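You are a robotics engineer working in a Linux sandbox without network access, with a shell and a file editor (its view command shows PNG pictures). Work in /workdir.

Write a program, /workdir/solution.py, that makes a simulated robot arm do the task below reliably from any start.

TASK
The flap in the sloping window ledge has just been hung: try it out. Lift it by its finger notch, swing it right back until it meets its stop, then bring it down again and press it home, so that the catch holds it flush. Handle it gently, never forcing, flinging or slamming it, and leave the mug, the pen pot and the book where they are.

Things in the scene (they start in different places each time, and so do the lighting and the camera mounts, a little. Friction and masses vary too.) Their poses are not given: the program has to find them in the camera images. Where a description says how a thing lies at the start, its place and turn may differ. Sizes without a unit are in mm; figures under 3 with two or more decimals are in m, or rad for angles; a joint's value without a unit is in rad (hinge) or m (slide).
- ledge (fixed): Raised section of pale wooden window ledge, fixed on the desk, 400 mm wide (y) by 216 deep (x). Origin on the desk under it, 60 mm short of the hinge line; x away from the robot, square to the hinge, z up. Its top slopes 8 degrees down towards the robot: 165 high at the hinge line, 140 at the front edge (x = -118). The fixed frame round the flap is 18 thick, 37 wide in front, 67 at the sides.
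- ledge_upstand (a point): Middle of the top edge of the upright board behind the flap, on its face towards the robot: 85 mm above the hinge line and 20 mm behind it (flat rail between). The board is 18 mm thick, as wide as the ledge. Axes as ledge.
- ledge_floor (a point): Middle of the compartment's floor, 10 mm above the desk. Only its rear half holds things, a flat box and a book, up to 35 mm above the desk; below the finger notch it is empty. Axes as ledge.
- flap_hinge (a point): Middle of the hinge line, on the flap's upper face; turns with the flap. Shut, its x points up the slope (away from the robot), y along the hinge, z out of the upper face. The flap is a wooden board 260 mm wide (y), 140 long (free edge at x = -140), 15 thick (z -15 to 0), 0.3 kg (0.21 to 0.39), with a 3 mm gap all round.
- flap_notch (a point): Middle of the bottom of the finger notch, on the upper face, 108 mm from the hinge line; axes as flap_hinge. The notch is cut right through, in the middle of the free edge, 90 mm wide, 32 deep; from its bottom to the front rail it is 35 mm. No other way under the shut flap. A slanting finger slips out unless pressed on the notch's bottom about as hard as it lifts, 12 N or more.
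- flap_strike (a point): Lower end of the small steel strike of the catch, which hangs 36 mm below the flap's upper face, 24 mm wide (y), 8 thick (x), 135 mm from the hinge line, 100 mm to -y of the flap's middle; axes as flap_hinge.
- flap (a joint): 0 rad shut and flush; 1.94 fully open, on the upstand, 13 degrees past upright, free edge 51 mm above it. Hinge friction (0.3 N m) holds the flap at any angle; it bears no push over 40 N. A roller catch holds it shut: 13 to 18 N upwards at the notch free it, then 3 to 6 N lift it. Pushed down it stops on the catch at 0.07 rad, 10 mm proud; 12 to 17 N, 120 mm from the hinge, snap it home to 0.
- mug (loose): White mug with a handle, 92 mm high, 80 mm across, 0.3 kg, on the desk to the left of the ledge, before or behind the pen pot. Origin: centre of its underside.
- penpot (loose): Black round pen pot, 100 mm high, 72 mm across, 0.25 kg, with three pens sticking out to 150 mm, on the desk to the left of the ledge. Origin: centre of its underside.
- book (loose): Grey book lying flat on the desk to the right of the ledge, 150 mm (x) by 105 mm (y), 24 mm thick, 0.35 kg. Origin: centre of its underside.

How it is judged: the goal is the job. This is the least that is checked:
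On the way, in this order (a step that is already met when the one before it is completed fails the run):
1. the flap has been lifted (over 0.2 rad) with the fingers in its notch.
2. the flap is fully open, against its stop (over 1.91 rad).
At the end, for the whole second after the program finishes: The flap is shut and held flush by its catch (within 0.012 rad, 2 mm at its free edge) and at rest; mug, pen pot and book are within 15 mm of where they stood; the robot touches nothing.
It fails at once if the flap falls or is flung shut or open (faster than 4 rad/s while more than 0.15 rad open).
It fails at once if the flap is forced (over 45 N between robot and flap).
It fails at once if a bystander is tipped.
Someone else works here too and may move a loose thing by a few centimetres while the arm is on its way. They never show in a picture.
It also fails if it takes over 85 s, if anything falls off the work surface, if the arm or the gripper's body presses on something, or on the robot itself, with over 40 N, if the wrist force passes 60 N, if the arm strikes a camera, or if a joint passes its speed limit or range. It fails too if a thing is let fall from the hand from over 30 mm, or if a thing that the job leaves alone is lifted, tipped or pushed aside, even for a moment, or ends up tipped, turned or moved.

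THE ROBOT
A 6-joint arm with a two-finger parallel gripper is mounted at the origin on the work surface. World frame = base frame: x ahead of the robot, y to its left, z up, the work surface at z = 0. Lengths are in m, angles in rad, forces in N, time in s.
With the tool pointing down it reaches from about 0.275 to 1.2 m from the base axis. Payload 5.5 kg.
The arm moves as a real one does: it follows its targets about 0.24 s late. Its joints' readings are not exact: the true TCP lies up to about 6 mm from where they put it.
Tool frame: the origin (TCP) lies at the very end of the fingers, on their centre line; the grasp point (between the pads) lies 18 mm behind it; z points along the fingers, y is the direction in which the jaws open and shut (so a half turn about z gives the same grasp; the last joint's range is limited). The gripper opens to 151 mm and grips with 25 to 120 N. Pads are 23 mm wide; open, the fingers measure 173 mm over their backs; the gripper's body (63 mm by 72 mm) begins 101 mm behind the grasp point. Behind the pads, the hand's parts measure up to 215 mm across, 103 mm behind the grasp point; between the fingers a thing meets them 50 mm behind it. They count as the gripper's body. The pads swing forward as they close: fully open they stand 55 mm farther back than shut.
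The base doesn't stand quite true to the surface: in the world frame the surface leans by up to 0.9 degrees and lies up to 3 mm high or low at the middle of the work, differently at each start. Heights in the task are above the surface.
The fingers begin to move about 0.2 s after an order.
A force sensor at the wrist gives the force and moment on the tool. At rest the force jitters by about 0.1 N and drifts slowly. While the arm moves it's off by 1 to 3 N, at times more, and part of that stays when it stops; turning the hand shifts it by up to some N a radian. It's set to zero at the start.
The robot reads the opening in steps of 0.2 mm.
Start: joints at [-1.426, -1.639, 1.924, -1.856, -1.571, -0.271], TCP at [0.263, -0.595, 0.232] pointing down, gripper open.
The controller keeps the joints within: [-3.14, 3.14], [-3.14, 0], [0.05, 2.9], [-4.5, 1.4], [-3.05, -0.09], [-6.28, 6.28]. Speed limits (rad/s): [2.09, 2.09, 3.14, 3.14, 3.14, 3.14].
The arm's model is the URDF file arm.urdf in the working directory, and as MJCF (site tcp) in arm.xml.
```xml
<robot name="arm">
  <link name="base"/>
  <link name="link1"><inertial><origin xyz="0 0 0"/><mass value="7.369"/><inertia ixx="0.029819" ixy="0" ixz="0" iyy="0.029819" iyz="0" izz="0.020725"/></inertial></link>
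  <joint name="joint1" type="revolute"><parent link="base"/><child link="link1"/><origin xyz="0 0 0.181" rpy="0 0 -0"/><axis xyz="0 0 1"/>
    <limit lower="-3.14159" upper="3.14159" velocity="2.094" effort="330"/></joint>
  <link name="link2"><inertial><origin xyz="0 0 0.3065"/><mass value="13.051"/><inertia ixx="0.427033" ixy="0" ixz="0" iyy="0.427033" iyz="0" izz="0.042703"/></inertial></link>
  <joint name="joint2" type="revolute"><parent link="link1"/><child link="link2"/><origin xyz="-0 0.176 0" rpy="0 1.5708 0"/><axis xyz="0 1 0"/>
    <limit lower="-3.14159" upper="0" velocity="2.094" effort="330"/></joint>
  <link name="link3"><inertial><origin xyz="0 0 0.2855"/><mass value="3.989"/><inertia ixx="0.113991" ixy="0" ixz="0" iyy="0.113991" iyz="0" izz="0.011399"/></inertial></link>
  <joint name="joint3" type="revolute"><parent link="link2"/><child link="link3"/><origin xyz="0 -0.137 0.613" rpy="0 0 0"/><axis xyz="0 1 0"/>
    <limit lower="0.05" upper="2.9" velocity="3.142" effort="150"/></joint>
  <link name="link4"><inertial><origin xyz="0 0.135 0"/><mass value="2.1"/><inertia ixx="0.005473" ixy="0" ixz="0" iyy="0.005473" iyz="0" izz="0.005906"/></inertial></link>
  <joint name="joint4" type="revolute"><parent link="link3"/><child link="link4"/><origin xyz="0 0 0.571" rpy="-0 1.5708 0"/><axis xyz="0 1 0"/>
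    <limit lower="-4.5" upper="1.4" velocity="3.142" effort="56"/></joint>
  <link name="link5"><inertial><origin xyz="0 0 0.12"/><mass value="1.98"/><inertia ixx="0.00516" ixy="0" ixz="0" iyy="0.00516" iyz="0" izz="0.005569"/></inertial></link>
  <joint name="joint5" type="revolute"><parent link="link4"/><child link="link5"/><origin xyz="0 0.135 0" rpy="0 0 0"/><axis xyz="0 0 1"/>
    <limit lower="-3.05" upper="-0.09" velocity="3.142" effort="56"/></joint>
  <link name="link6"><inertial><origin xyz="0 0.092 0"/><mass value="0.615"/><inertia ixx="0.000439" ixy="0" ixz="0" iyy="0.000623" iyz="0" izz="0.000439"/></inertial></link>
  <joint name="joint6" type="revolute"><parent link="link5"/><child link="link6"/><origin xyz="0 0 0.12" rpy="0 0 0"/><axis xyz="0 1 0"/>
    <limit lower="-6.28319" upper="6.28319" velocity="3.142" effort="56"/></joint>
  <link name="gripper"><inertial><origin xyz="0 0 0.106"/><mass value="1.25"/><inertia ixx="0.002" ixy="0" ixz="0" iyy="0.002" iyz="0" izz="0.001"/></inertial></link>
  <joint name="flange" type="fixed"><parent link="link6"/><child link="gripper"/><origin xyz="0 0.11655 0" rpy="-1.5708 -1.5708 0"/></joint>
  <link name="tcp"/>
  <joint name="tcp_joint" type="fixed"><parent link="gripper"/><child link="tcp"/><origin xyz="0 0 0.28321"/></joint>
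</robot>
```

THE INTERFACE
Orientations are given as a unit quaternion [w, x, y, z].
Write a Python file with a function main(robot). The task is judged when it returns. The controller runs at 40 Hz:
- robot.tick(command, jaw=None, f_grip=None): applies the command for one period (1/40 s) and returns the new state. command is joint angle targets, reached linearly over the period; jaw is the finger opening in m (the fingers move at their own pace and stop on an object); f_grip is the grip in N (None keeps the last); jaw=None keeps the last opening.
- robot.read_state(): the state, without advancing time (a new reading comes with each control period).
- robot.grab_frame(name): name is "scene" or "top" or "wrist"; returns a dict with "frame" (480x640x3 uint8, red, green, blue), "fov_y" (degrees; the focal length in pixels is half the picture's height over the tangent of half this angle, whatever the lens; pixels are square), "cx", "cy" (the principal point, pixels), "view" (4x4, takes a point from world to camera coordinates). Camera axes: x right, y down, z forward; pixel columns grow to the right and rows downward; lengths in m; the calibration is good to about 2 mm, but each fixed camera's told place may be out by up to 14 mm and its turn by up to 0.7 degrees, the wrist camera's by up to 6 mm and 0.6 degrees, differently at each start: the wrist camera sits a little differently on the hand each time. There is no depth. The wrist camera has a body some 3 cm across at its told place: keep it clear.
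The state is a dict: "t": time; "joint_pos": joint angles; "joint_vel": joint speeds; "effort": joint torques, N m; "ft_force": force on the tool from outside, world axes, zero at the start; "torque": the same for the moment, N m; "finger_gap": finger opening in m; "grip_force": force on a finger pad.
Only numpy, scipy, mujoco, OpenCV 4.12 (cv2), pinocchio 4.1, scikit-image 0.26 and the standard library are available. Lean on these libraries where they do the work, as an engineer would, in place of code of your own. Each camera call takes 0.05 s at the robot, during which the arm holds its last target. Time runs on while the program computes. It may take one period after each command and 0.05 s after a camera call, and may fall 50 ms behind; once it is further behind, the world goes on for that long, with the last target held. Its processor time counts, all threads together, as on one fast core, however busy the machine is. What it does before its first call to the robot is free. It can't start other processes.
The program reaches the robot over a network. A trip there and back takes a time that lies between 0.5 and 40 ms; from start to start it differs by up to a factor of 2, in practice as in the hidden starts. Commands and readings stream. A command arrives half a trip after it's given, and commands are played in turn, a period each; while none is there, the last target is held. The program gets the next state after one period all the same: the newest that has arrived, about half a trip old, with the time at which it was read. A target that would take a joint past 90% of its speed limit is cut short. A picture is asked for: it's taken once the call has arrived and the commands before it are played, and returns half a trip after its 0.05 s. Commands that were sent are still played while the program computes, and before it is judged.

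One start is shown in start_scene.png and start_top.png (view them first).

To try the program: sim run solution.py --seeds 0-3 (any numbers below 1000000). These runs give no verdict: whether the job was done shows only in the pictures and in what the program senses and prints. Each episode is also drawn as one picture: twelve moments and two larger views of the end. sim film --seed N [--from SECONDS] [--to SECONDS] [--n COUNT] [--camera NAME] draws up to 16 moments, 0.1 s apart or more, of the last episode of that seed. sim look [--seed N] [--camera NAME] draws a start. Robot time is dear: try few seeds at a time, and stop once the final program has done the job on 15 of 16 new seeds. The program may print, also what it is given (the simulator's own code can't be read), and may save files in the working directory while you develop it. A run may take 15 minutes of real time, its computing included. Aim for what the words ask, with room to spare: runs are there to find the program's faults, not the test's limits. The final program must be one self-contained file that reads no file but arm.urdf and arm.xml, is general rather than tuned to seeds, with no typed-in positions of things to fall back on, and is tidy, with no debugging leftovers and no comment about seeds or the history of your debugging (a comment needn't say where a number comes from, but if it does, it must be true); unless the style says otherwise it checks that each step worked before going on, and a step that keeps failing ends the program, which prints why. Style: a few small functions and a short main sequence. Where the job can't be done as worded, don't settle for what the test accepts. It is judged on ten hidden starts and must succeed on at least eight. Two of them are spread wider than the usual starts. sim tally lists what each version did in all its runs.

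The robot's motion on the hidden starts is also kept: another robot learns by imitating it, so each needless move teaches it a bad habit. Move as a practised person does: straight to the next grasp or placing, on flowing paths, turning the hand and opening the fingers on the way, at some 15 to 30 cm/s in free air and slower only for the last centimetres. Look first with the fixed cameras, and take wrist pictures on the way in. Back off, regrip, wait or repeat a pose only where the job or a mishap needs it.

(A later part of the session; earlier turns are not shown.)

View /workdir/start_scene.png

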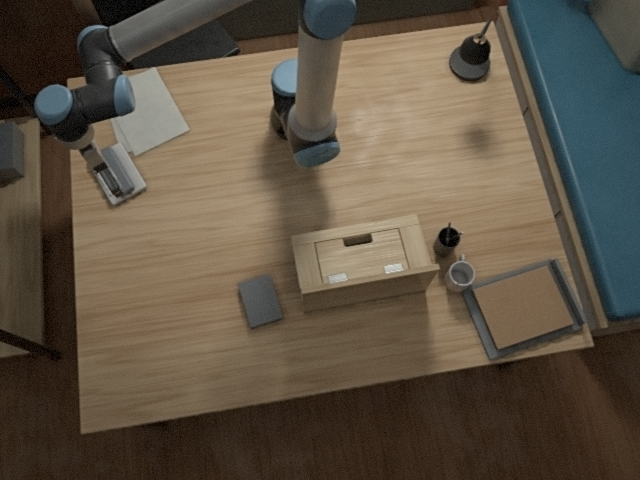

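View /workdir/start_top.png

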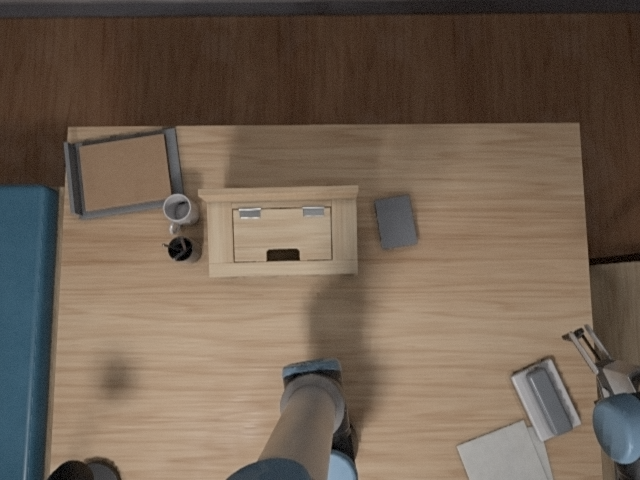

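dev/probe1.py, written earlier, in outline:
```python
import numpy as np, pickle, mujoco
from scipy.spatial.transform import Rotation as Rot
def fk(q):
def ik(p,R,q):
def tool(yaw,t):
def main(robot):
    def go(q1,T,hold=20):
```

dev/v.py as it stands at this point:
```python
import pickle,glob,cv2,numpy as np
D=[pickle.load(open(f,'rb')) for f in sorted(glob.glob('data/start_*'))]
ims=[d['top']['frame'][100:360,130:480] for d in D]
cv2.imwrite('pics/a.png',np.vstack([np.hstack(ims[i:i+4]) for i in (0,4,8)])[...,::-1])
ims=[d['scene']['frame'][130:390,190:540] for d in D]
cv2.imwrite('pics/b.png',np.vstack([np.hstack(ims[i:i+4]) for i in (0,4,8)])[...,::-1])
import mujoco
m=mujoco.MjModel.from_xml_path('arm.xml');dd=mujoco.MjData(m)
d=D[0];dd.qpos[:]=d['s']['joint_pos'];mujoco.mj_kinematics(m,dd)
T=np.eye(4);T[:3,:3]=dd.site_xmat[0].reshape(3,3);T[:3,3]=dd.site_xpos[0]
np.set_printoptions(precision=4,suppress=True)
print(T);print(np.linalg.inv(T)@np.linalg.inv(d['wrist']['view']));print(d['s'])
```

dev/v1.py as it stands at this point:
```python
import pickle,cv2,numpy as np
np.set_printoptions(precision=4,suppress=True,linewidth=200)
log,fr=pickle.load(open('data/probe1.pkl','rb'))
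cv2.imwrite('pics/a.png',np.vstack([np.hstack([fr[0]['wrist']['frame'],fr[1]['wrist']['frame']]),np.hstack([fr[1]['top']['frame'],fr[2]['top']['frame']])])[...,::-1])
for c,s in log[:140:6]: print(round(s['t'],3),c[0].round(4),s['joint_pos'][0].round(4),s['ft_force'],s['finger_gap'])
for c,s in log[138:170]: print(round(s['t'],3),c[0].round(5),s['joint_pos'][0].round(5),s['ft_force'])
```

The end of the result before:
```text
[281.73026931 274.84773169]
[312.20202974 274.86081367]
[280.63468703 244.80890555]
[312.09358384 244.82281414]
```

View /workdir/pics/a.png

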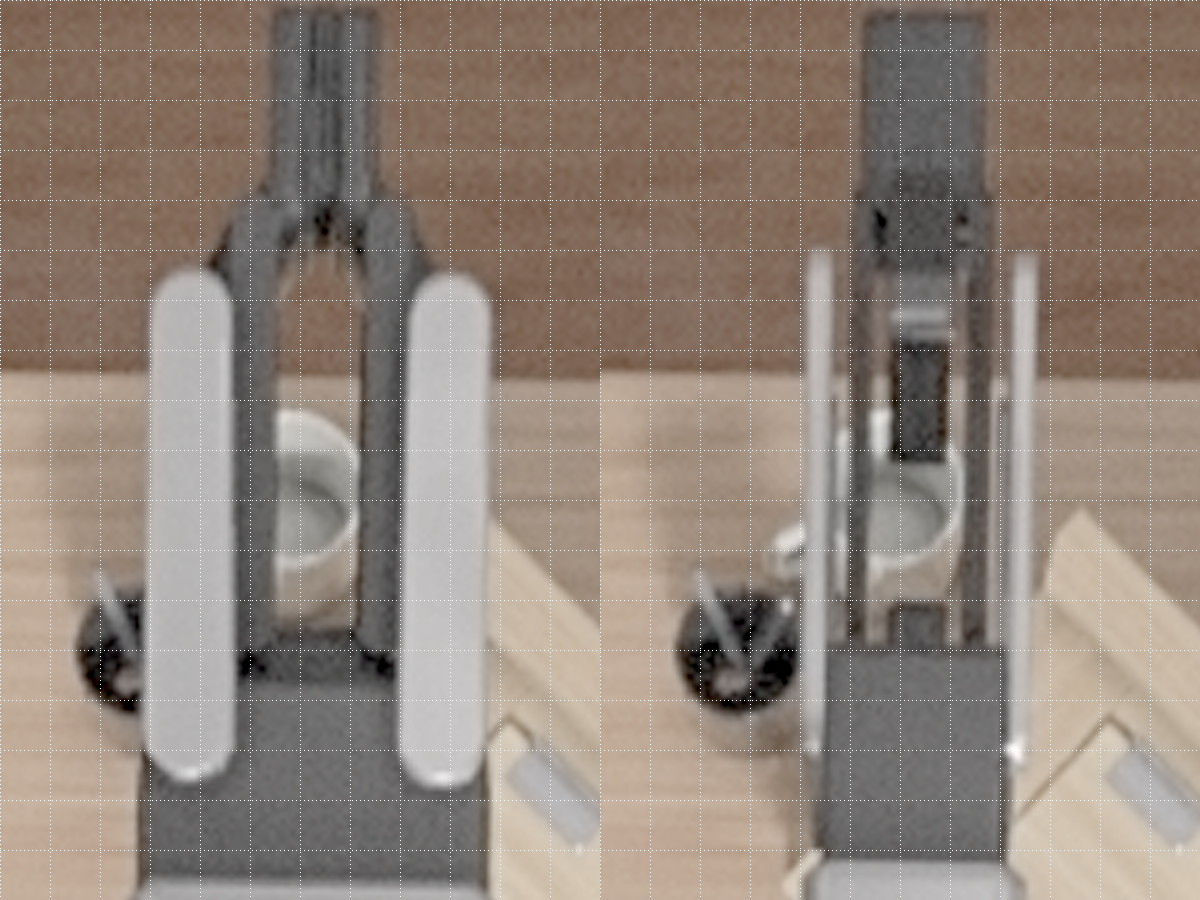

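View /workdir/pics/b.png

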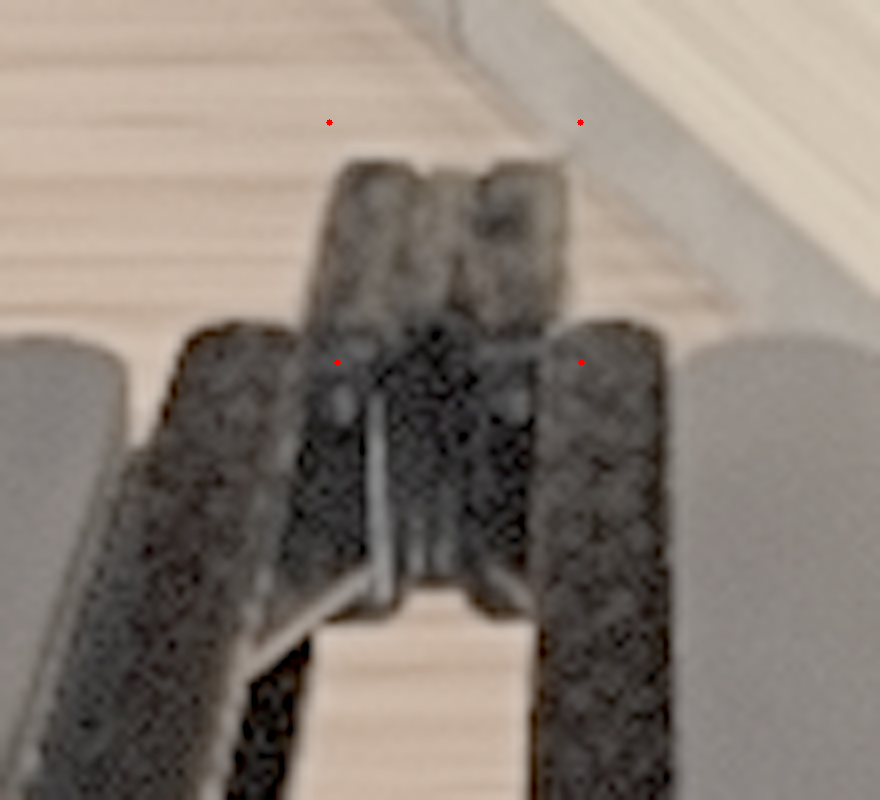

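```bash
cd /workdir; cat > dev/base.py <<'E'
"""Open the ledge's flap by its finger notch as far as its stop, then shut it and press it home.

The shut fingers are used as one blunt finger. Motions are planned in the frame of the shut flap:
origin on the hinge line, x up the slope, y along the hinge, z out of the upper face.
"""
from collections import deque

import cv2
import mujoco
import numpy as np
from scipy.interpolate import BSpline
from scipy.ndimage import uniform_filter1d
from scipy.optimize import least_squares
from scipy.spatial.transform import Rotation

DT = 1 / 40

# The ledge and its flap.
SLOPE = np.radians(8)
HINGE_HEIGHT = 0.165
LENGTH, HALF_WIDTH, THICKNESS, GAP = 0.140, 0.130, 0.015, 0.003
NOTCH_RADIUS, NOTCH_HALF_WIDTH = 0.108, 0.045
NOTCH = np.array([-NOTCH_RADIUS, 0, 0])
OPEN_ANGLE = 1.94

# The shut fingers: the nose is the edge of their tip that faces away from the robot.
HALF_PAD = 0.0115
NOSE = np.array([HALF_PAD, 0, 0])
TOOL_DOWN = np.diag([1.0, -1.0, -1.0])


class Failure(Exception):
    """A step did not work."""


# ---------------------------------------------------------------- seeing

def axes(ledge):
    """Axes of the shut flap, for a ledge pose (hinge x, y, z, yaw, pitch, roll)."""
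    return Rotation.from_euler("ZYX", ledge[3:]).as_matrix()


def to_world(ledge, points):
    return points @ axes(ledge).T + ledge[:3]


def focal(shot):
    return shot["frame"].shape[0] / 2 / np.tan(np.radians(shot["fov_y"]) / 2)


def project(shot, points):
    seen = points @ shot["view"][:3, :3].T + shot["view"][:3, 3]
    return seen[..., :2] / seen[..., 2:] * focal(shot) + [shot["cx"], shot["cy"]]


def brightness(shot, pixels):
    """Log brightness at a grid of pixel positions."""
    grey = cv2.cvtColor(shot["frame"], cv2.COLOR_RGB2GRAY)
    values = cv2.remap(grey, pixels.astype(np.float32), None, cv2.INTER_LINEAR, borderMode=cv2.BORDER_REPLICATE)
    return np.log(values.astype(np.float32) + 20)


def flap_template(yaw, cell):
    """The dark notch and the dark gap round the flap, from above, centred on the notch's bottom."""
    ticks = np.arange(-0.18, 0.1805, 0.001)
    east, north = np.meshgrid(ticks, ticks, indexing="ij")
    x = east * np.cos(yaw) + north * np.sin(yaw) - NOTCH_RADIUS
    y = abs(north * np.cos(yaw) - east * np.sin(yaw))
    opening = (x > -LENGTH - GAP) & (x < 0) & (y < HALF_WIDTH + GAP)
    wood = (x > -LENGTH) & (y < HALF_WIDTH) & ((x > -NOTCH_RADIUS) | (y > NOTCH_HALF_WIDTH))
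    surround = (x > -LENGTH - 0.025) & (x < -0.025) & (y < HALF_WIDTH + 0.025)
    size = (round(0.36 / cell) + 1,) * 2
    return [cv2.resize(m.astype(np.float32), size, interpolation=cv2.INTER_AREA) for m in (opening & ~wood, surround)]


def search_desk(shot):
    """Rough ledge pose: the place and turn at which the flap's template fits a plan view best."""
    height = HINGE_HEIGHT - NOTCH_RADIUS * np.sin(SLOPE)
    xs, ys = np.meshgrid(np.arange(0.2, 0.95, CELL), np.arange(-0.55, 0.55, CELL), indexing="ij")
    plan = brightness(shot, project(shot, np.dstack([xs, ys, np.full_like(xs, height)])))
    dark = cv2.morphologyEx(plan, cv2.MORPH_BLACKHAT, np.ones((15, 15), np.uint8))
    best = (-1,)
    for yaw, template in TEMPLATES:
        _, score, _, (col, row) = cv2.minMaxLoc(cv2.filter2D(dark, -1, template))
        best = max(best, (score, xs[row, col], ys[row, col], yaw))
    ledge = np.array([best[1], best[2], height, best[3], -SLOPE, 0])
    ledge[:3] -= axes(ledge) @ NOTCH
    return ledge


def make_templates():
    for yaw in np.radians(np.arange(-72, 73, 4)):
        dark, surround = flap_template(yaw, CELL)
        dark = cv2.GaussianBlur(dark, (0, 0), 0.8)
        yield yaw, (dark / dark.sum() - 2 * surround / surround.sum())


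CELL = 0.004
TEMPLATES = list(make_templates())


def outline():
    """Points on the flap's outline, the normal at each, and whether it is a gap or a rim of the notch."""
    front, side = -LENGTH - GAP / 2, HALF_WIDTH + GAP / 2
    rows = [(-NOTCH_RADIUS, y, 1, 0, 0) for y in np.linspace(-0.028, 0.028, 12)]
    rows += [(-LENGTH - GAP, y, -1, 0, 0) for y in np.linspace(-0.035, 0.035, 8)]
    for s in (-1, 1):
        rows += [(front, s * y, -1, 0, 1) for y in np.linspace(0.058, 0.120, 12)]
        rows += [(x, s * side, 0, s, 1) for x in np.linspace(-0.130, -0.015, 18)]
    rows = np.array(rows)
    zero = np.zeros((len(rows), 1))
    return np.hstack([rows[:, :2], zero]), np.hstack([rows[:, 2:4], zero]), rows[:, 4] > 0


def find_outline(shot, ledge, reach):
    """Search across the expected outline; gives model points, their pixels and the pixel normals."""
    points, normals, is_gap = outline()
    step = 0.00025
    offsets = np.arange(-reach - 0.006, reach + 0.006, step)
    pixels = project(shot, to_world(ledge, points[:, None] + offsets[:, None] * normals[:, None]))
    profile = uniform_filter1d(brightness(shot, pixels), 10, axis=1)
    inner, outer = np.roll(profile, 16, axis=1), np.roll(profile, -16, axis=1)
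    valley = np.minimum(inner, outer) - profile
    linear = np.exp(profile)
    rim = (np.roll(linear, -5, axis=1) - np.roll(linear, 5, axis=1)) / np.exp(outer) * (outer - inner > 0.4)
    response = np.where(is_gap[:, None], valley, rim)
    response[:, abs(offsets) > reach] = 0
    found = pixels[np.arange(len(points)), response.argmax(axis=1)]
    good = (response.max(axis=1) > 0.1) & (abs(found - [320, 240]) < [315, 235]).all(axis=1)
    if "nose" in shot:
        across, below = (found - shot["nose"]).T
        good &= (below < -8) | (abs(across) > 70 + 0.55 * below)
    along = project(shot, to_world(ledge, points + 0.001 * np.cross(normals, [0, 0, 1]))) - project(shot, to_world(ledge, points))
    across = along[:, ::-1] * [1, -1] / np.linalg.norm(along, axis=1, keepdims=True)
    return points[good], found[good], across[good]


def fit_ledge(shot, ledge, reaches):
    """Refine the ledge pose on the flap's outline; also gives the share of the outline that fits."""
    for reach in reaches:
        points, found, across = find_outline(shot, ledge, reach)

        def residuals(pose):
            miss = ((project(shot, to_world(pose, points)) - found) * across).sum(axis=1)
            return np.r_[miss, (pose[2] - HINGE_HEIGHT) / 0.01, (pose[4:] - [-SLOPE, 0]) / 0.01]

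        fit = least_squares(residuals, ledge, loss="soft_l1", f_scale=0.5, x_scale=[1, 1, 1, 5, 5, 5], max_nfev=15, ftol=1e-3)
        ledge = fit.x
    return ledge, np.sum(abs(fit.fun[:-3]) < 1) / len(outline()[0])


def find_nose(shot, tcp, tool):
    """Pixel of the nose of the shut fingers in a wrist picture: the top of a dark bar on paler ground."""
    expected = project(shot, tcp + tool @ NOSE)
    zoom = 4
    ticks = np.arange(-40, 40, 1 / zoom)
    patch = np.exp(brightness(shot, expected + np.dstack(np.meshgrid(ticks, ticks))))
    half = np.linalg.norm(project(shot, tcp + tool @ (NOSE + [0, 0.0102, 0])) - expected)
    u, v = np.meshgrid(*[np.arange(-20 * zoom, 20 * zoom + 1) / zoom] * 2)
    depth = np.minimum(v, half - abs(u + 0.1 * v))
    kernel = np.where((abs(depth) < 3) & (v < 12), -np.sign(depth), 0)
    score = cv2.matchTemplate(patch, kernel.astype(np.float32), cv2.TM_CCOEFF) / abs(kernel).sum()
    _, contrast, _, place = cv2.minMaxLoc(score)
    return expected, expected + np.array(place) / zoom - 20, contrast
E
cat > dev/t1.py <<'E'
import sys;sys.path.insert(0,'dev')
from base import *
import pickle,glob,time
from probe1 import fk
cv2.setNumThreads(1)
np.set_printoptions(precision=4,suppress=True,linewidth=200)
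for fn in sorted(glob.glob('data/start_*')):
    d=pickle.load(open(fn,'rb'))
    for c in('top','scene'):
        t=time.process_time();L=search_desk(d[c]);t1=time.process_time();L2,q=fit_ledge(d[c],L,(.012,.005))
        print(c[:3],L[:4],L2,round(q,2),round(t1-t,3),round(time.process_time()-t1,3))
log,fr=pickle.load(open('data/probe1.pkl','rb'))
L=np.array([.63,-.2,.165,-.76,-SLOPE,0])
f=fr[0]['wrist'];r=find_nose(f,*fk(fr[0]['s']['joint_pos']));print(r,find_nose(fr[1]['wrist'],*fk(fr[1]['s']['joint_pos'])));f['nose']=r[1]
t=time.process_time();L,q=fit_ledge(f,L,(.03,.005));print(L,q,time.process_time()-t)
p,fo,ac=find_outline(f,L,.005);print((((project(f,to_world(L,p))-fo)*ac).sum(1)).round(1))
E
python dev/t1.py
```

```text
top [0.5806 0.2002 0.165  0.2094] [ 0.5817  0.198   0.1646  0.2067 -0.1399  0.0004] 1.0 0.58 0.024
sce [0.6361 0.5532 0.165  1.1868] [ 1.0419  0.3922  0.165   1.1555 -0.1396 -0.    ] 0.0 0.418 0.024
top [ 0.5685 -0.1066  0.165  -0.3491] [ 0.5701 -0.1023  0.1719 -0.3103 -0.1404 -0.0008] 1.0 0.422 0.019
sce [0.605  0.3397 0.165  1.2566] [ 0.609   0.3339  0.1654  1.2065 -0.1395  0.    ] 0.15 0.406 0.018
top [ 0.5766 -0.1798  0.165   0.2094] [ 0.5742 -0.1803  0.1707  0.193  -0.1406 -0.0017] 0.94 0.42 0.018
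sce [ 0.5846 -0.1718  0.165   0.2094] [ 0.5796 -0.1742  0.1616  0.1967 -0.1416 -0.0006] 0.99 0.417 0.02
top [ 0.6409 -0.2003  0.165  -0.7679] [ 0.639  -0.2013  0.1705 -0.7659 -0.1398 -0.0001] 0.99 0.359 0.013
sce [ 0.6129 -0.1963  0.165  -0.7679] [ 0.6143 -0.1926  0.1711 -0.76   -0.1395 -0.0029] 1.0 0.327 0.015
top [0.6846 0.0602 0.165  0.2094] [ 0.686   0.0585  0.1545  0.1872 -0.1404  0.0001] 0.99 0.329 0.019
sce [0.6766 0.0602 0.165  0.2094] [ 0.6768  0.0584  0.1706  0.2003 -0.139   0.002 ] 0.89 0.618 0.024
top [0.5907 0.0375 0.165  0.0698] [ 0.5897  0.0347  0.158   0.0557 -0.1406  0.0004] 0.92 0.562 0.014
sce [0.497  0.3997 0.165  1.2566] [ 6.7043 -1.6165  0.165   1.2491 -0.1396 -0.    ] 0.0 0.338 0.018
top [ 0.6659 -0.0507  0.165  -0.6981] [ 0.6656 -0.05    0.1677 -0.6992 -0.1396  0.0007] 0.98 0.34 0.013
sce [ 0.6499 -0.0387  0.165  -0.6981] [ 0.6498 -0.0363  0.1659 -0.7085 -0.1401  0.0008] 0.92 0.351 0.009
top [ 0.6308 -0.0275  0.165  -0.2793] [ 0.6281 -0.0292  0.1727 -0.3146 -0.14   -0.0002] 0.99 0.38 0.018
sce [ 0.6428 -0.0195  0.165  -0.2793] [ 0.644  -0.023   0.1757 -0.3109 -0.1402 -0.0009] 0.94 0.4 0.015
top [ 0.6148  0.0365  0.165  -0.2793] [ 0.6133  0.033   0.1717 -0.3132 -0.1405  0.0001] 0.98 0.341 0.011
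sce [0.7175 0.4106 0.165  1.0472] [ 0.7056  0.4138  0.165   1.2953 -0.1396 -0.    ] 0.09 0.337 0.013
top [0.6307 0.0187 0.165  0.5585] [ 0.6315  0.0165  0.168   0.5376 -0.1397 -0.0009] 0.92 0.337 0.01
sce [0.5521 0.4012 0.165  1.1868] [ 1.2391  0.1215  0.165   1.2352 -0.1396 -0.    ] 0.01 0.342 0.015
top [0.6189 0.042  0.165  0.    ] [ 0.6193  0.0401  0.1655 -0.0083 -0.14   -0.    ] 0.9 0.336 0.011
sce [0.6309 0.058  0.165  0.    ] [ 0.6291  0.0564  0.1679 -0.0004 -0.1398 -0.0004] 0.74 0.346 0.01
top [ 0.6228  0.1005  0.165  -0.2793] [ 0.6228  0.0984  0.1619 -0.3083 -0.1404  0.0002] 0.94 0.348 0.01
sce [0.8744 0.3922 0.165  0.4887] [ 0.4175  1.2473  0.165   0.5771 -0.1396  0.    ] 0.0 0.31 0.015
(array([296.3642, 244.8159]), array([295.6142, 249.8159]), 31.78700301670792) (array([296.3912, 244.7951]), array([296.8912, 250.0451]), 26.503029599834985)
[ 0.6346 -0.1973  0.1693 -0.7429 -0.1378 -0.0001] 0.85 0.01283772200000044
[ 2.   2.   2.2  2.   2.   2.   2.   2.   2.2  2.2  2.   2.   0.4  0.4  0.4  0.4  0.4  0.4  0.4  0.4  0.2  0.2  0.   0.   0.   0.2  0.2  0.2  0.   0.   0.   0.2 -0.2  0.   0.   0.   0.   0.   0.
 -0.2 -0.2  0.   0.   0.   0.   0.   0.   0.   0.   0.   0.2  0.2  0.4  0.2  0.4  0.2  0.2  0.4  0.2  0.2  0.   0.2  0.   0.   0.   0.  -0.2  0.   0.   0.   0.  -0.2 -0.2  0.  -0.2 -0.2  0.   0.
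 -0.2  0. ]
```

```bash
cd /workdir; cat > dev/t2.py <<'E'
import sys;sys.path.insert(0,'dev')
from base import *
import pickle
log,fr=pickle.load(open('data/probe1.pkl','rb'))
f=fr[0]['wrist'];L=np.array([ 0.6346,-0.1973,0.1693,-0.7429,-0.1378,-0.0001])
X,Y=np.meshgrid(np.arange(.03,-.19,-.00025),np.arange(.16,-.16,-.00025),indexing='ij')
im=cv2.remap(f['frame'],project(f,to_world(L,np.dstack([X,Y,X*0]))).astype('f4'),None,cv2.INTER_CUBIC)
for p in outline()[0]: cv2.circle(im,(int((.16-p[1])/.00025),int((.03-p[0])/.00025)),2,(255,0,0),-1)
cv2.imwrite('pics/a.png',im[...,::-1]);print((np.linalg.inv(f['view'])[:3,3]-L[:3])@axes(L))
E
python dev/t2.py
```

View /workdir/pics/a.png

```text
[-0.19538315  0.01756033  0.42724923]
```

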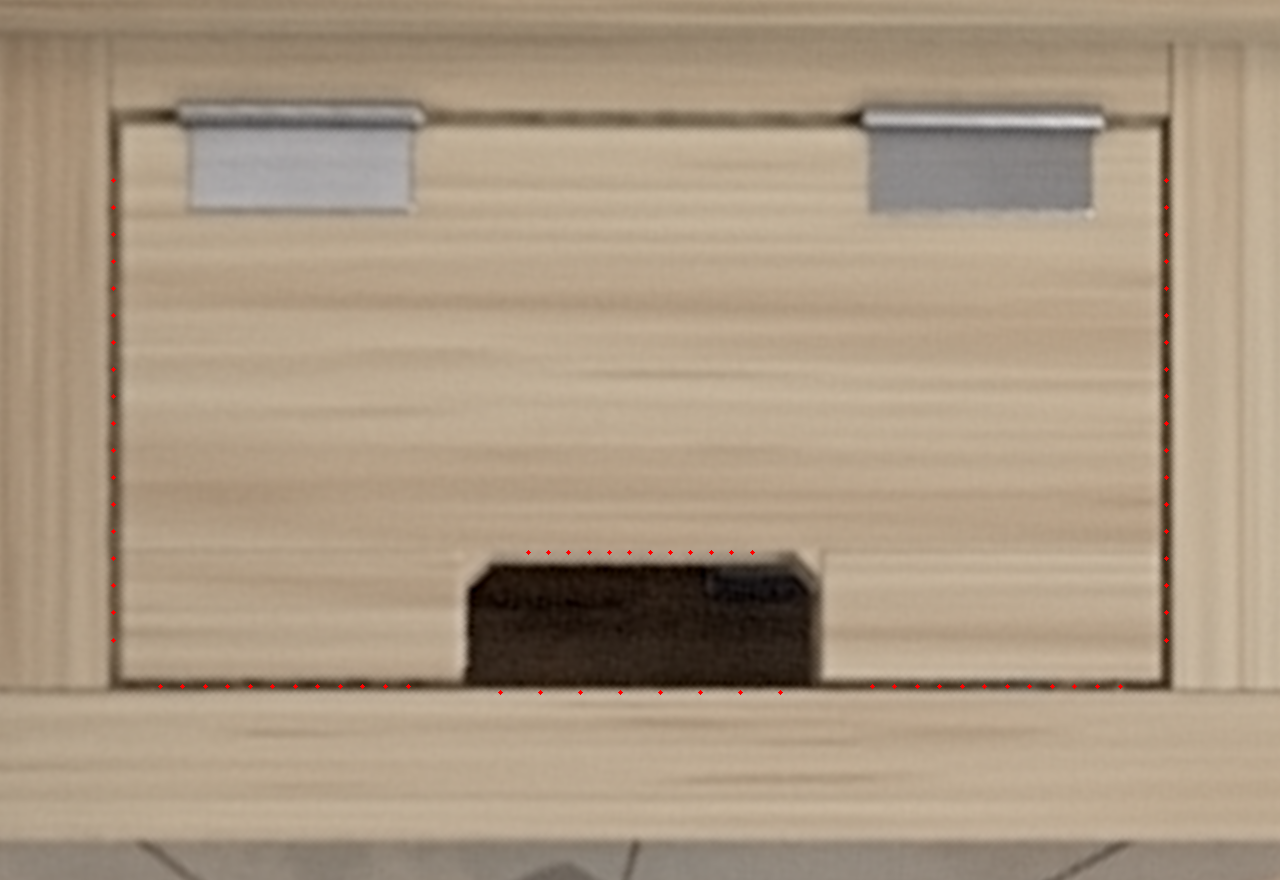

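```bash
cd /workdir; python - <<'E'
s=open('dev/base.py').read()
a=s.index('def flap_template');b=s.index('def find_nose')
s=s[:a]+'''def flap_template(yaw):
    """The dark notch and the dark gap round the flap from above, centred on the flap, as a matched filter."""
    ticks = np.arange(-0.17, 0.17, 0.001) + 0.0005
    ahead, left = np.meshgrid(ticks, ticks, indexing="ij")
    x = ahead * np.cos(yaw) + left * np.sin(yaw) - LENGTH / 2
    y = abs(left * np.cos(yaw) - ahead * np.sin(yaw))
    opening = (x > -LENGTH - GAP) & (x < 0) & (y < HALF_WIDTH + GAP)
    wood = (x > -LENGTH) & (y < HALF_WIDTH) & ((x > -NOTCH_RADIUS) | (y > NOTCH_HALF_WIDTH))
    near = (x > -LENGTH - 0.02) & (x < 0) & (y < HALF_WIDTH + 0.015)
    dark = opening & ~wood
    template = (dark / dark.sum() - near / near.sum()).astype(np.float32)
    return cv2.resize(template, None, fx=0.001 / PLAN_CELL, fy=0.001 / PLAN_CELL, interpolation=cv2.INTER_AREA)


def search_desk(shot, templates):
    """Rough ledge pose: the place and turn at which the flap's template fits a plan view best."""
    height = HINGE_HEIGHT - LENGTH / 2 * np.sin(SLOPE)
    xs, ys = np.meshgrid(np.arange(0.2, 0.95, PLAN_CELL), np.arange(-0.55, 0.55, PLAN_CELL), indexing="ij")
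    plan = brightness(shot, project(shot, np.dstack([xs, ys, np.full_like(xs, height)])))
    dark = cv2.morphologyEx(plan, cv2.MORPH_BLACKHAT, np.ones((15, 15), np.uint8))
    energy = np.sqrt(cv2.blur(dark ** 2, (45, 45)) + 0.005)
    best = (-np.inf,)
    for yaw, template in templates:
        _, score, _, (col, row) = cv2.minMaxLoc(cv2.filter2D(dark, -1, template) / energy)
        best = max(best, (score, xs[row, col], ys[row, col], yaw))
    ledge = np.array([best[1], best[2], height, best[3], -SLOPE, 0])
    ledge[:3] += axes(ledge)[:, 0] * LENGTH / 2
    return ledge


def gap_points():
    """Points along the middle of the gap round the flap, and the gap's normal at each."""
    front, back, side = -LENGTH - GAP / 2, GAP / 2, HALF_WIDTH + GAP / 2
    rows = [(back, y, 0, 1, 0, 0) for y in np.linspace(-0.04, 0.04, 10)]
    for sign in (-1, 1):
        rows += [(front, sign * y, 0, 1, 0, 0) for y in np.linspace(0.058, 0.120, 14)]
        rows += [(x, sign * side, 0, 0, 1, 0) for x in np.linspace(-0.130, -0.015, 16)]
    return np.hsplit(np.array(rows), 2)


def find_gap(shot, ledge, reach):
    """Look for a thin dark line across the expected gap: model points, pixels found, pixel normals."""
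    points, normals = gap_points()
    offsets = np.arange(-reach - 0.006, reach + 0.006, 0.00025)
    pixels = project(shot, to_world(ledge, points[:, None] + offsets[:, None] * normals[:, None]))
    profile = uniform_filter1d(brightness(shot, pixels), 10, axis=1)
    valley = np.minimum(np.roll(profile, 16, axis=1), np.roll(profile, -16, axis=1)) - profile
    valley[:, abs(offsets) > reach] = 0
    darkest = np.where(valley > 0.8 * valley.max(axis=1, keepdims=True), profile, np.inf).argmin(axis=1)
    found = pixels[np.arange(len(points)), darkest]
    good = (valley.max(axis=1) > 0.08) & (abs(found - [320, 240]) < [315, 235]).all(axis=1)
    if "nose" in shot:
        aside, below = (found - shot["nose"]).T
        good &= (below < -8) | (abs(aside) > 70 + 0.55 * below)
    ends = project(shot, to_world(ledge, np.stack([points, points + 0.001 * normals[:, [1, 0, 2]]])))
    along = ends[1] - ends[0]
    across = along[:, ::-1] * [1, -1] / np.linalg.norm(along, axis=1, keepdims=True)
    return points[good], found[good], across[good]


def fit_ledge(shot, ledge, reaches):
    """Refine the ledge pose on the gap round the flap; also gives the share of the gap that fits."""
    for reach in reaches:
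        points, found, across = find_gap(shot, ledge, reach)

        def residuals(pose):
            miss = ((project(shot, to_world(pose, points)) - found) * across).sum(axis=1)
            return np.r_[miss, (pose[2] - HINGE_HEIGHT) / 0.01, (pose[4:] - [-SLOPE, 0]) / 0.01]

        fit = least_squares(residuals, ledge, loss="soft_l1", f_scale=0.5, x_scale=[1, 1, 1, 5, 5, 5],
                            max_nfev=15, ftol=1e-3)
        ledge = fit.x
    return ledge, np.sum(abs(fit.fun[:-3]) < 1) / len(gap_points()[0])


'''+s[b:]
s=s.replace('TOOL_DOWN = np.diag([1.0, -1.0, -1.0])','TOOL_DOWN = np.diag([1.0, -1.0, -1.0])\nPLAN_CELL = 0.004')
open('dev/base.py','w').write(s)
s=open('dev/t1.py').read()
s=s.replace('search_desk(d[c])','search_desk(d[c],T)').replace('for fn in','T=[(y,flap_template(y)) for y in np.radians(np.arange(-72,73,4))]\nfor fn in').replace('find_outline','find_gap')
open('dev/t1.py','w').write(s)
E
python dev/t1.py
```

```text
top [0.5798 0.1964 0.165  0.2094] [ 0.5819  0.1983  0.1614  0.2057 -0.1404  0.0015] 1.0 0.335 0.011
sce [0.6038 0.1844 0.165  0.2094] [ 0.5999  0.186   0.1645  0.2098 -0.1393  0.0004] 0.86 0.276 0.017
top [ 0.5691 -0.1057  0.165  -0.3491] [ 0.5703 -0.1023  0.1699 -0.3099 -0.1399 -0.0008] 0.96 0.325 0.015
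sce [ 0.5626 -0.0811  0.165  -0.2793] [ 0.5548 -0.0813  0.1596 -0.3004 -0.1403  0.0025] 0.8 0.322 0.013
top [ 0.5758 -0.1796  0.165   0.2094] [ 0.5745 -0.1807  0.168   0.1956 -0.1409 -0.0034] 1.0 0.346 0.01
sce [ 0.5838 -0.1716  0.165   0.2094] [ 0.5794 -0.1741  0.1597  0.1985 -0.14   -0.0005] 0.86 0.353 0.012
top [ 0.6379 -0.2022  0.165  -0.7679] [ 0.6392 -0.2016  0.168  -0.7644 -0.1389 -0.0002] 1.0 0.348 0.015
sce [ 0.6139 -0.1942  0.165  -0.7679] [ 0.6146 -0.1927  0.1715 -0.7589 -0.1385 -0.0013] 1.0 0.324 0.018
top [0.6838 0.0604 0.165  0.2094] [ 0.6863  0.0586  0.152   0.1865 -0.1398  0.0001] 1.0 0.366 0.014
sce [0.6798 0.0604 0.165  0.2094] [ 0.6763  0.0586  0.1692  0.1996 -0.1398  0.0021] 0.99 0.389 0.018
top [0.5891 0.0348 0.165  0.0698] [ 0.59    0.0347  0.156   0.0559 -0.141   0.0003] 0.99 0.336 0.012
sce [0.5891 0.0228 0.165  0.0698] [ 0.586   0.0239  0.1671  0.0737 -0.1393  0.0012] 0.84 0.319 0.015
top [ 0.6651 -0.0506  0.165  -0.6981] [ 0.6661 -0.0499  0.1648 -0.6984 -0.1395  0.0019] 1.0 0.292 0.009
sce [ 0.6531 -0.0386  0.165  -0.6981] [ 0.6505 -0.0365  0.1661 -0.7073 -0.1382  0.0006] 1.0 0.294 0.014
top [ 0.6306 -0.0251  0.165  -0.2793] [ 0.6281 -0.029   0.168  -0.3143 -0.1403 -0.0001] 1.0 0.318 0.015
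sce [ 0.6466 -0.0211  0.165  -0.2793] [ 0.6434 -0.0227  0.1735 -0.3111 -0.1394 -0.0008] 0.86 0.313 0.02
top [ 0.6146  0.0349  0.165  -0.2793] [ 0.6132  0.0334  0.1684 -0.3146 -0.1409  0.0009] 1.0 0.285 0.013
sce [ 0.6371  0.0223  0.165  -0.3491] [ 0.6332  0.0274  0.1611 -0.3134 -0.1399 -0.0004] 0.83 0.312 0.012
top [0.6308 0.0187 0.165  0.5585] [ 0.6316  0.0164  0.1649  0.5385 -0.1402 -0.0012] 0.99 0.363 0.016
sce [0.6188 0.0267 0.165  0.5585] [ 0.6143  0.0261  0.165   0.5441 -0.1435  0.0011] 0.96 0.421 0.016
top [0.6213 0.042  0.165  0.    ] [ 0.6191  0.0404  0.1632 -0.0053 -0.1399  0.0004] 0.91 0.419 0.014
sce [0.6333 0.058  0.165  0.    ] [ 0.6289  0.0566  0.1669  0.0002 -0.1395  0.    ] 0.8 0.39 0.016
top [ 0.6226  0.0989  0.165  -0.2793] [ 0.6231  0.0986  0.1606 -0.3091 -0.1405  0.0005] 0.97 0.396 0.014
sce [ 0.6306  0.0869  0.165  -0.2793] [ 0.6239  0.0867  0.161  -0.3082 -0.1399 -0.0004] 0.86 0.389 0.015
(array([296.3642, 244.8159]), array([295.6142, 249.8159]), 31.78700301670792) (array([296.3912, 244.7951]), array([296.8912, 250.0451]), 26.503029599834985)
[ 0.635  -0.1977  0.1671 -0.7437 -0.117  -0.0006] 1.0 0.012748182999999358
[-0.6 -0.4 -0.4 -0.4 -0.2 -0.2 -0.2 -0.2 -0.2  0.   0.   0.2  0.   0.   0.   0.   0.2  0.2  0.2  0.   0.   0.   0.   0.2 -0.2 -0.2  0.   0.   0.   0.   0.   0.2  0.2  0.2  0.2  0.2  0.2  0.4  0.4
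  0.4  0.2  0.   0.2  0.2  0.   0.2  0.   0.   0.2  0.   0.   0.   0.   0.   0.2  0.2  0.2 -0.2  0.   0.2  0.   0.  -0.2 -0.2 -0.2 -0.2 -0.4 -0.4 -0.4 -0.4]
```

```bash
cd /workdir; python - <<'E'
s=open('dev/base.py').read()
s=s.replace('''    front, back, side = -LENGTH - GAP / 2, GAP / 2, HALF_WIDTH + GAP / 2
    rows = [(back, y, 0, 1, 0, 0) for y in np.linspace(-0.04, 0.04, 10)]
''','''    front, side = -LENGTH - GAP / 2, HALF_WIDTH + GAP / 2
    rows = []
''')
open('dev/base.py','w').write(s)
E
cat > dev/motion.py <<'E'


def find_ledge(robot, templates):
    """Ledge pose from a fixed camera."""
    for camera in ("top", "scene", "top"):
        shot = robot.grab_frame(camera)
        ledge, share = fit_ledge(shot, search_desk(shot, templates), (0.012, 0.005))
        if share > 0.6:
            return ledge
    raise Failure("the fixed cameras do not show the shut flap")


# ---------------------------------------------------------------- moving

class Arm:
    """Moves the hand through poses given in the shut flap's frame: TCP position, then rotation vector."""

    def __init__(self, robot, model, ledge):
        self.robot, self.model, self.data = robot, model, mujoco.MjData(model)
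        self.ledge = ledge          # the frame in use, which drifts smoothly towards ...
        self.seen = ledge           # ... the latest estimate
        self.state = robot.read_state()
        self.joints = np.array(self.state["joint_pos"])
        self.pose = self.actual()
        self.speed = 0.0
        self.forces = deque(maxlen=8)
        self.bias = np.zeros(3)

    def tool(self, joints):
        """TCP position and tool axes in the world."""
        self.data.qpos[:] = joints
        mujoco.mj_kinematics(self.model, self.data)
        site = self.data.site("tcp")
        return site.xpos.copy(), site.xmat.reshape(3, 3).copy()

    def actual(self):
        """The pose that the joints' readings give."""
        tcp, tool = self.tool(self.state["joint_pos"])
        frame = axes(self.ledge)
        return np.r_[(tcp - self.ledge[:3]) @ frame, Rotation.from_matrix(frame.T @ tool @ TOOL_DOWN).as_rotvec()]

    def step(self, pose):
        """Command a pose for one period."""
        self.pose = np.array(pose)
        self.ledge = self.ledge + 0.15 * (self.seen - self.ledge)
        goal = to_world(self.ledge, self.pose[:3])
        turn = axes(self.ledge) @ Rotation.from_rotvec(self.pose[3:]).as_matrix() @ TOOL_DOWN
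        jacobian = np.zeros((6, 6))
        for _ in range(3):
            tcp, tool = self.tool(self.joints)
            mujoco.mj_comPos(self.model, self.data)
            mujoco.mj_jacSite(self.model, self.data, jacobian[:3], jacobian[3:], 0)
            error = np.r_[goal - tcp, Rotation.from_matrix(turn @ tool.T).as_rotvec()]
            self.joints = self.joints + np.linalg.solve(jacobian, error)
        self.state = self.robot.tick(self.joints, jaw=0.0, f_grip=GRIP)
        self.forces.append(self.state["ft_force"])

    def tare(self):
        self.bias = np.mean(self.forces, axis=0)

    def push(self):
        """Force that the fingers exert, in the shut flap's axes."""
        return (self.bias - self.forces[-1]) @ axes(self.ledge)

    def glide(self, guides, top_speed, end_speed):
        """Follow a smooth curve shaped by guide poses to the last of them; yields the distance left."""
        control = np.array([self.pose, *guides])
        degree = min(3, len(guides))
        knots = np.r_[[0] * degree, np.linspace(0, 1, len(control) - degree + 1), [1] * degree]
        curve = BSpline(knots, control, degree)(np.linspace(0, 1, 300))
        way = np.r_[0, np.cumsum(np.linalg.norm(np.diff(curve, axis=0) * [1, 1, 1, .15, .15, .15], axis=1))]
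        done = 0.0
        while done < way[-1]:
            self.speed = min(self.speed + ACCEL * DT, top_speed, np.sqrt(end_speed ** 2 + 2 * BRAKE * (way[-1] - done)))
            done += self.speed * DT
            self.step([np.interp(done, way, column) for column in curve.T])
            yield way[-1] - done

GRIP=40; ACCEL=.5; BRAKE=.2

def finger_pose(nose, slant, y=0.0):
    return np.array([nose[0] - HALF_PAD * np.cos(slant), y, nose[1] - HALF_PAD * np.sin(slant), 0, -slant, 0])
E
cat > dev/exp1.py <<'E'

import pickle,time
def main(robot):
    cv2.setNumThreads(1);np.set_printoptions(precision=4,suppress=True,linewidth=200)
    model=mujoco.MjModel.from_xml_path('arm.xml')
    T=[(y,flap_template(y)) for y in np.radians(np.arange(-72,73,4))]
    arm=Arm(robot,model,find_ledge(robot,T));print(arm.ledge)
    log=[];shots=[];st=arm.step;tag=['go']
    def step(p): st(p);log.append((tag[0],arm.state['t'],arm.pose,arm.actual(),arm.push()))
    arm.step=step
    th=np.radians(18);d=np.array([np.sin(th),-np.cos(th)]);n=np.array([np.cos(th),np.sin(th)]);B=np.array([-.108,-.015])
    on=lambda s,y=0:finger_pose(B-.0028*n+s*d,th,y)
    up=lambda h:np.array([0,0,h,0,0,0])
    nose=[None]
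    def look(reach):
        shot=robot.grab_frame('wrist');s=robot.read_state();shots.append((dict(shot),s))
        P=np.linalg.inv(shot['view'])
        tcp,tool=arm.tool(s['joint_pos'])
        if nose[0] is None:
            tcp0,tool0=arm.tool(robot0);
            nose[0]=find_nose({**shot,'view':view0},tcp0,tool0);print(nose[0])
        e,f,c=nose[0]
        shot['view']=shot['view'].copy();shot['view'][:2,3]+=(f-e)*.235/focal(shot);shot['nose']=f
        arm.seen,q=fit_ledge(shot,arm.seen,reach);print(round(s['t'],2),arm.actual()[:3],to_world(arm.seen,NOTCH),arm.seen[2:],q)
    robot0=arm.state['joint_pos'];view0=robot.grab_frame('wrist')['view']
    start=arm.pose;hover=on(-.04)+up(.10)
    looks=[(.22,(.03,.005)),(.08,(.008,)),(.03,(.005,))]
    for left in arm.glide([start*.8+hover*.2+up(.08),hover*.85+start*.15+up(.02),on(-.07)+up(.02),on(-.05),on(-.028)],.3,.03):
        if looks and left<looks[0][0]: look(looks.pop(0)[1])
    for i in range(20): arm.step(arm.pose)
    look((.005,))
    for i in range(15): arm.step(arm.pose)
    arm.tare();tag[0]='in'
    try:
        for left in arm.glide([on(.009)],.02,.02):
            if np.linalg.norm(arm.push())>8: raise Failure('in')
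        for i in range(15): arm.step(arm.pose)
        shots.append((robot.grab_frame('wrist'),arm.state))
        tag[0]='touch'
        for i in range(200):
            if arm.push()[0]>10: break
            arm.step(arm.pose+[.003*DT,0,0,0,0,0])
        tag[0]='hold'
        for i in range(20): arm.step(arm.pose)
        tag[0]='lift'
        for i in range(200):
            if np.linalg.norm(arm.push())>33: break
            arm.step(arm.pose+[0,0,.003*DT,0,0,0])
        shots.append((robot.grab_frame('wrist'),arm.state))
    finally:
        pickle.dump((log,shots),open('data/exp1_%d.pkl'%(time.time()*1000),'wb'))
    for l in log:
        if l[0]!='go' and round(l[1]*40)%4==0: print(l[0],round(l[1],2),(l[2][[0,2]]*1e3).round(1),(l[3][[0,2]]*1e3).round(1),l[4].round(1))
E
cat dev/base.py dev/motion.py dev/exp1.py > dev/run1.py; sim run dev/run1.py --seeds 1
```

```text
seed 1: ran (15.65 s, 0.16 s of it while the program computed)
  peaks (forces smoothed over 0.04 s; joint_speed as a share of its limit): {'wrist_N': 22.42, 'joint_speed': 0.41}
  printed:
    [ 0.5822  0.1981  0.1638  0.2059 -0.1395 -0.0001]
    (array([296.4121, 244.8107]), array([288.9121, 248.3107]), 36.0883418419967)
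    2.82 [-0.2246 -0.1974  0.1438] [0.4876 0.1598 0.1539] [ 0.1688  0.2153 -0.1385  0.0002] 0.7833333333333333
    3.44 [-0.1674 -0.0607  0.1001] [0.4884 0.1606 0.1538] [ 0.1683  0.2156 -0.1342  0.0002] 1.0
    3.84 [-0.1459 -0.0143  0.0609] [0.4887 0.1609 0.1537] [ 0.1681  0.2145 -0.1335 -0.0001] 0.9333333333333333
    4.79 [-0.1303 -0.      0.0074] [0.4892 0.1608 0.1534] [ 0.1677  0.2153 -0.1324  0.0006] 0.95
    in 5.19 [-130.1    6.7] [-130.4    7.3] [-0.1 -0.  -0.1]
    in 5.29 [-129.5    4.8] [-130.3    7.2] [ 0.2 -0.1 -0.1]
    in 5.39 [-128.9    2.9] [-130.     6.4] [ 0.3 -0.1  0.2]
    in 5.49 [-128.2    1. ] [-129.5    5.1] [-0.2 -0.   0.2]
    in 5.59 [-127.6   -0.9] [-129.     3.4] [-0.2 -0.2  0.3]
    in 5.69 [-127.    -2.8] [-128.4    1.5] [0.2 0.1 0.3]
    in 5.79 [-126.4   -4.7] [-127.8   -0.3] [ 0.  -0.1  0.4]
    in 5.89 [-125.8   -6.6] [-127.2   -2.2] [ 0.2 -0.2  0.4]
    in 5.99 [-125.2   -8.5] [-126.6   -4.1] [0.6 0.1 0. ]
    in 6.09 [-124.5  -10.4] [-125.9   -6. ] [-0.2 -0.2  0.1]
    in 6.19 [-123.9  -12.3] [-125.3   -7.9] [-0.1 -0.4  0.2]
    in 6.29 [-123.3  -14.2] [-124.7   -9.8] [-0.2 -0.   0.3]
    in 6.39 [-122.7  -16.1] [-124.1  -11.7] [ 0.1 -0.3  0.1]
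    in 6.49 [-122.1  -18. ] [-123.5  -13.6] [-0.   0.2  0.5]
    in 6.59 [-121.4  -19.9] [-122.9  -15.5] [-0.  -0.1  0.3]
    in 6.69 [-120.8  -21.8] [-122.2  -17.4] [ 0.3  0.2 -0.4]
    in 6.79 [-120.2  -23.7] [-121.6  -19.3] [ 0.1 -0.1  0.5]
    in 6.89 [-119.6  -25.6] [-121.   -21.2] [-0.   0.2  0.3]
    in 6.99 [-119.   -27.5] [-120.4  -23.1] [-0.1 -0.   0.2]
    in 7.09 [-118.8  -28. ] [-119.8  -25. ] [-0.  -0.1  0.2]
    in 7.19 [-118.8  -28. ] [-119.3  -26.6] [ 0.2 -0.3  0.4]
    in 7.29 [-118.8  -28. ] [-119.   -27.4] [0.  0.3 0.2]
    in 7.39 [-118.8  -28. ] [-118.9  -27.7] [0.1 0.1 0.1]
    touch 7.49 [-118.7  -28. ] [-118.9  -27.9] [0.  0.  0.2]
    touch 7.59 [-118.4  -28. ] [-118.8  -27.9] [0.2 0.  0.1]
    touch 7.69 [-118.1  -28. ] [-118.6  -28. ] [0.2 0.1 0.2]
    touch 7.79 [-117.8  -28. ] [-118.4  -28. ] [ 0.1  0.1 -0.1]
    touch 7.89 [-117.5  -28. ] [-118.1  -28. ] [-0.   0.1  0.2]
    touch 7.99 [-117.2  -28. ] [-117.9  -28. ] [-0.2 -0.  -0.2]
    touch 8.09 [-116.9  -28. ] [-117.6  -28. ] [-0.   0.  -0.1]
    touch 8.19 [-116.6  -28. ] [-117.3  -28. ] [-0.  -0.3  0.2]
    touch 8.29 [-116.3  -28. ] [-117.  -28.] [ 0.1 -0.2 -0.1]
    touch 8.39 [-116.  -28.] [-116.7  -28. ] [ 0.   0.1 -0. ]
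    touch 8.49 [-115.7  -28. ] [-116.4  -28. ] [ 2.1 -0.1 -0.9]
    touch 8.59 [-115.4  -28. ] [-116.3  -28.1] [ 4.9 -0.  -2.5]
    touch 8.69 [-115.1  -28. ] [-116.1  -28.3] [ 7.5  0.2 -3.7]
    touch 8.79 [-114.8  -28. ] [-116.   -28.4] [10.1  0.1 -5.3]
    hold 8.89 [-114.8  -28. ] [-115.8  -28.5] [13.1  0.4 -7. ]
    hold 8.99 [-114.8  -28. ] [-115.7  -28.6] [14.4  0.1 -7.3]
    hold 9.09 [-114.8  -28. ] [-115.7  -28.6] [15.8 -0.  -8.5]
    hold 9.19 [-114.8  -28. ] [-115.7  -28.7] [15.2 -0.1 -7.9]
    hold 9.29 [-114.8  -28. ] [-115.7  -28.7] [15.6 -0.3 -8.2]
    lift 9.39 [-114.8  -27.7] [-115.6  -28.7] [15.7 -0.1 -8.2]
    lift 9.49 [-114.8  -27.4] [-115.7  -28.6] [14.6 -0.1 -6.6]
    lift 9.59 [-114.8  -27.1] [-115.7  -28.5] [12.4  0.4 -3.8]
    lift 9.69 [-114.8  -26.8] [-115.8  -28.4] [ 9.6  0.9 -0.2]
    lift 9.79 [-114.8  -26.5] [-115.9  -28.2] [7.5 1.5 2.9]
    lift 9.89 [-114.8  -26.2] [-116.  -28.] [5.4 1.8 5.9]
    lift 9.99 [-114.8  -25.9] [-116.   -27.8] [4.4 1.7 8.1]
    lift 10.09 [-114.8  -25.6] [-116.1  -27.6] [4.2 1.4 8.1]
    lift 10.19 [-114.8  -25.3] [-116.2  -27.4] [4.3 1.1 8.5]
    lift 10.29 [-114.8  -25. ] [-116.2  -27.1] [4.3 1.2 8.8]
    lift 10.39 [-114.8  -24.7] [-116.3  -26.9] [4.8 1.  9.2]
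    lift 10.49 [-114.8  -24.4] [-116.3  -26.7] [4.7 0.9 9.8]
    lift 10.59 [-114.8  -24.1] [-116.4  -26.4] [ 4.9  0.7 10. ]
    lift 10.69 [-114.8  -23.8] [-116.4  -26.2] [ 5.1  0.8 10.4]
    lift 10.79 [-114.8  -23.5] [-116.5  -25.9] [ 5.2  0.6 10.5]
    lift 10.89 [-114.8  -23.2] [-116.6  -25.7] [ 5.4  0.4 10.9]
    lift 10.99 [-114.8  -22.9] [-116.6  -25.5] [ 5.4  0.7 11.4]
    lift 11.09 [-114.8  -22.6] [-116.7  -25.2] [ 5.8  0.6 11.6]
    lift 11.19 [-114.8  -22.3] [-116.7  -25. ] [ 6.1  0.4 11.6]
    lift 11.29 [-114.8  -22. ] [-116.8  -24.7] [ 6.1  0.6 12.1]
    lift 11.39 [-114.8  -21.7] [-116.8  -24.5] [ 6.2  0.6 12.6]
    lift 11.49 [-114.8  -21.4] [-116.9  -24.2] [ 6.6  0.6 12.7]
    lift 11.59 [-114.8  -21.1] [-117.  -24.] [ 6.8  0.5 13.3]
    lift 11.69 [-114.8  -20.8] [-117.   -23.8] [ 6.9  0.5 13.8]
    lift 11.79 [-114.8  -20.5] [-117.1  -23.5] [ 6.9  0.5 14.1]
    lift 11.89 [-114.8  -20.2] [-117.1  -23.3] [ 7.3  0.5 14. ]
    lift 11.99 [-114.8  -19.9] [-117.2  -23.1] [ 7.2  0.9 14.6]
    lift 12.09 [-114.8  -19.6] [-117.2  -22.8] [ 7.4  0.7 14.6]
    lift 12.19 [-114.8  -19.3] [-117.2  -22.5] [ 8.3  0.4 13.8]
    lift 12.29 [-114.8  -19. ] [-117.2  -22.2] [ 8.8  0.5 13.2]
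    lift 12.39 [-114.8  -18.7] [-117.3  -21.9] [ 9.5  0.6 12.8]
    lift 12.49 [-114.8  -18.4] [-117.3  -21.6] [10.4  0.3 11.8]
    lift 12.59 [-114.8  -18.1] [-117.3  -21.3] [10.9 -0.  11.3]
    lift 12.69 [-114.8  -17.8] [-117.3  -21. ] [11.8  0.  10.5]
    lift 12.79 [-114.8  -17.5] [-117.3  -20.7] [12.6  0.1 10. ]
    lift 12.89 [-114.8  -17.2] [-117.3  -20.4] [13.2  0.2  9.6]
    lift 12.99 [-114.8  -16.9] [-117.3  -20.1] [13.8  0.2  8.9]
    lift 13.09 [-114.8  -16.6] [-117.3  -19.8] [14.5 -0.2  8.5]
    lift 13.19 [-114.8  -16.3] [-117.4  -19.5] [15.4 -0.1  7.7]
    lift 13.29 [-114.8  -16. ] [-117.4  -19.2] [16.1 -0.2  7. ]
    lift 13.39 [-114.8  -15.7] [-117.4  -18.9] [16.8 -0.3  6.5]
    lift 13.49 [-114.8  -15.4] [-117.4  -18.6] [17.4 -0.2  5.9]
    lift 13.59 [-114.8  -15.1] [-117.4  -18.4] [18.  -0.1  5.2]
    lift 13.69 [-114.8  -14.8] [-117.4  -18.1] [18.6 -0.2  4.8]
    lift 13.79 [-114.8  -14.5] [-117.4  -17.8] [19.1 -0.4  4.4]
    lift 13.89 [-114.8  -14.2] [-117.4  -17.5] [19.8 -0.3  4.1]
    lift 13.99 [-114.8  -13.9] [-117.4  -17.2] [20.2 -0.4  3.4]
    lift 14.09 [-114.8  -13.6] [-117.4  -16.9] [20.9 -0.5  2.8]
    lift 14.19 [-114.8  -13.3] [-117.5  -16.6] [21.1 -0.4  2.4]
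    lift 14.29 [-114.8  -13. ] [-117.5  -16.3] [21.6 -0.9  2.2]
seed 1 drawn, picture: /workdir/pics/film_14_1.png
1 run
```

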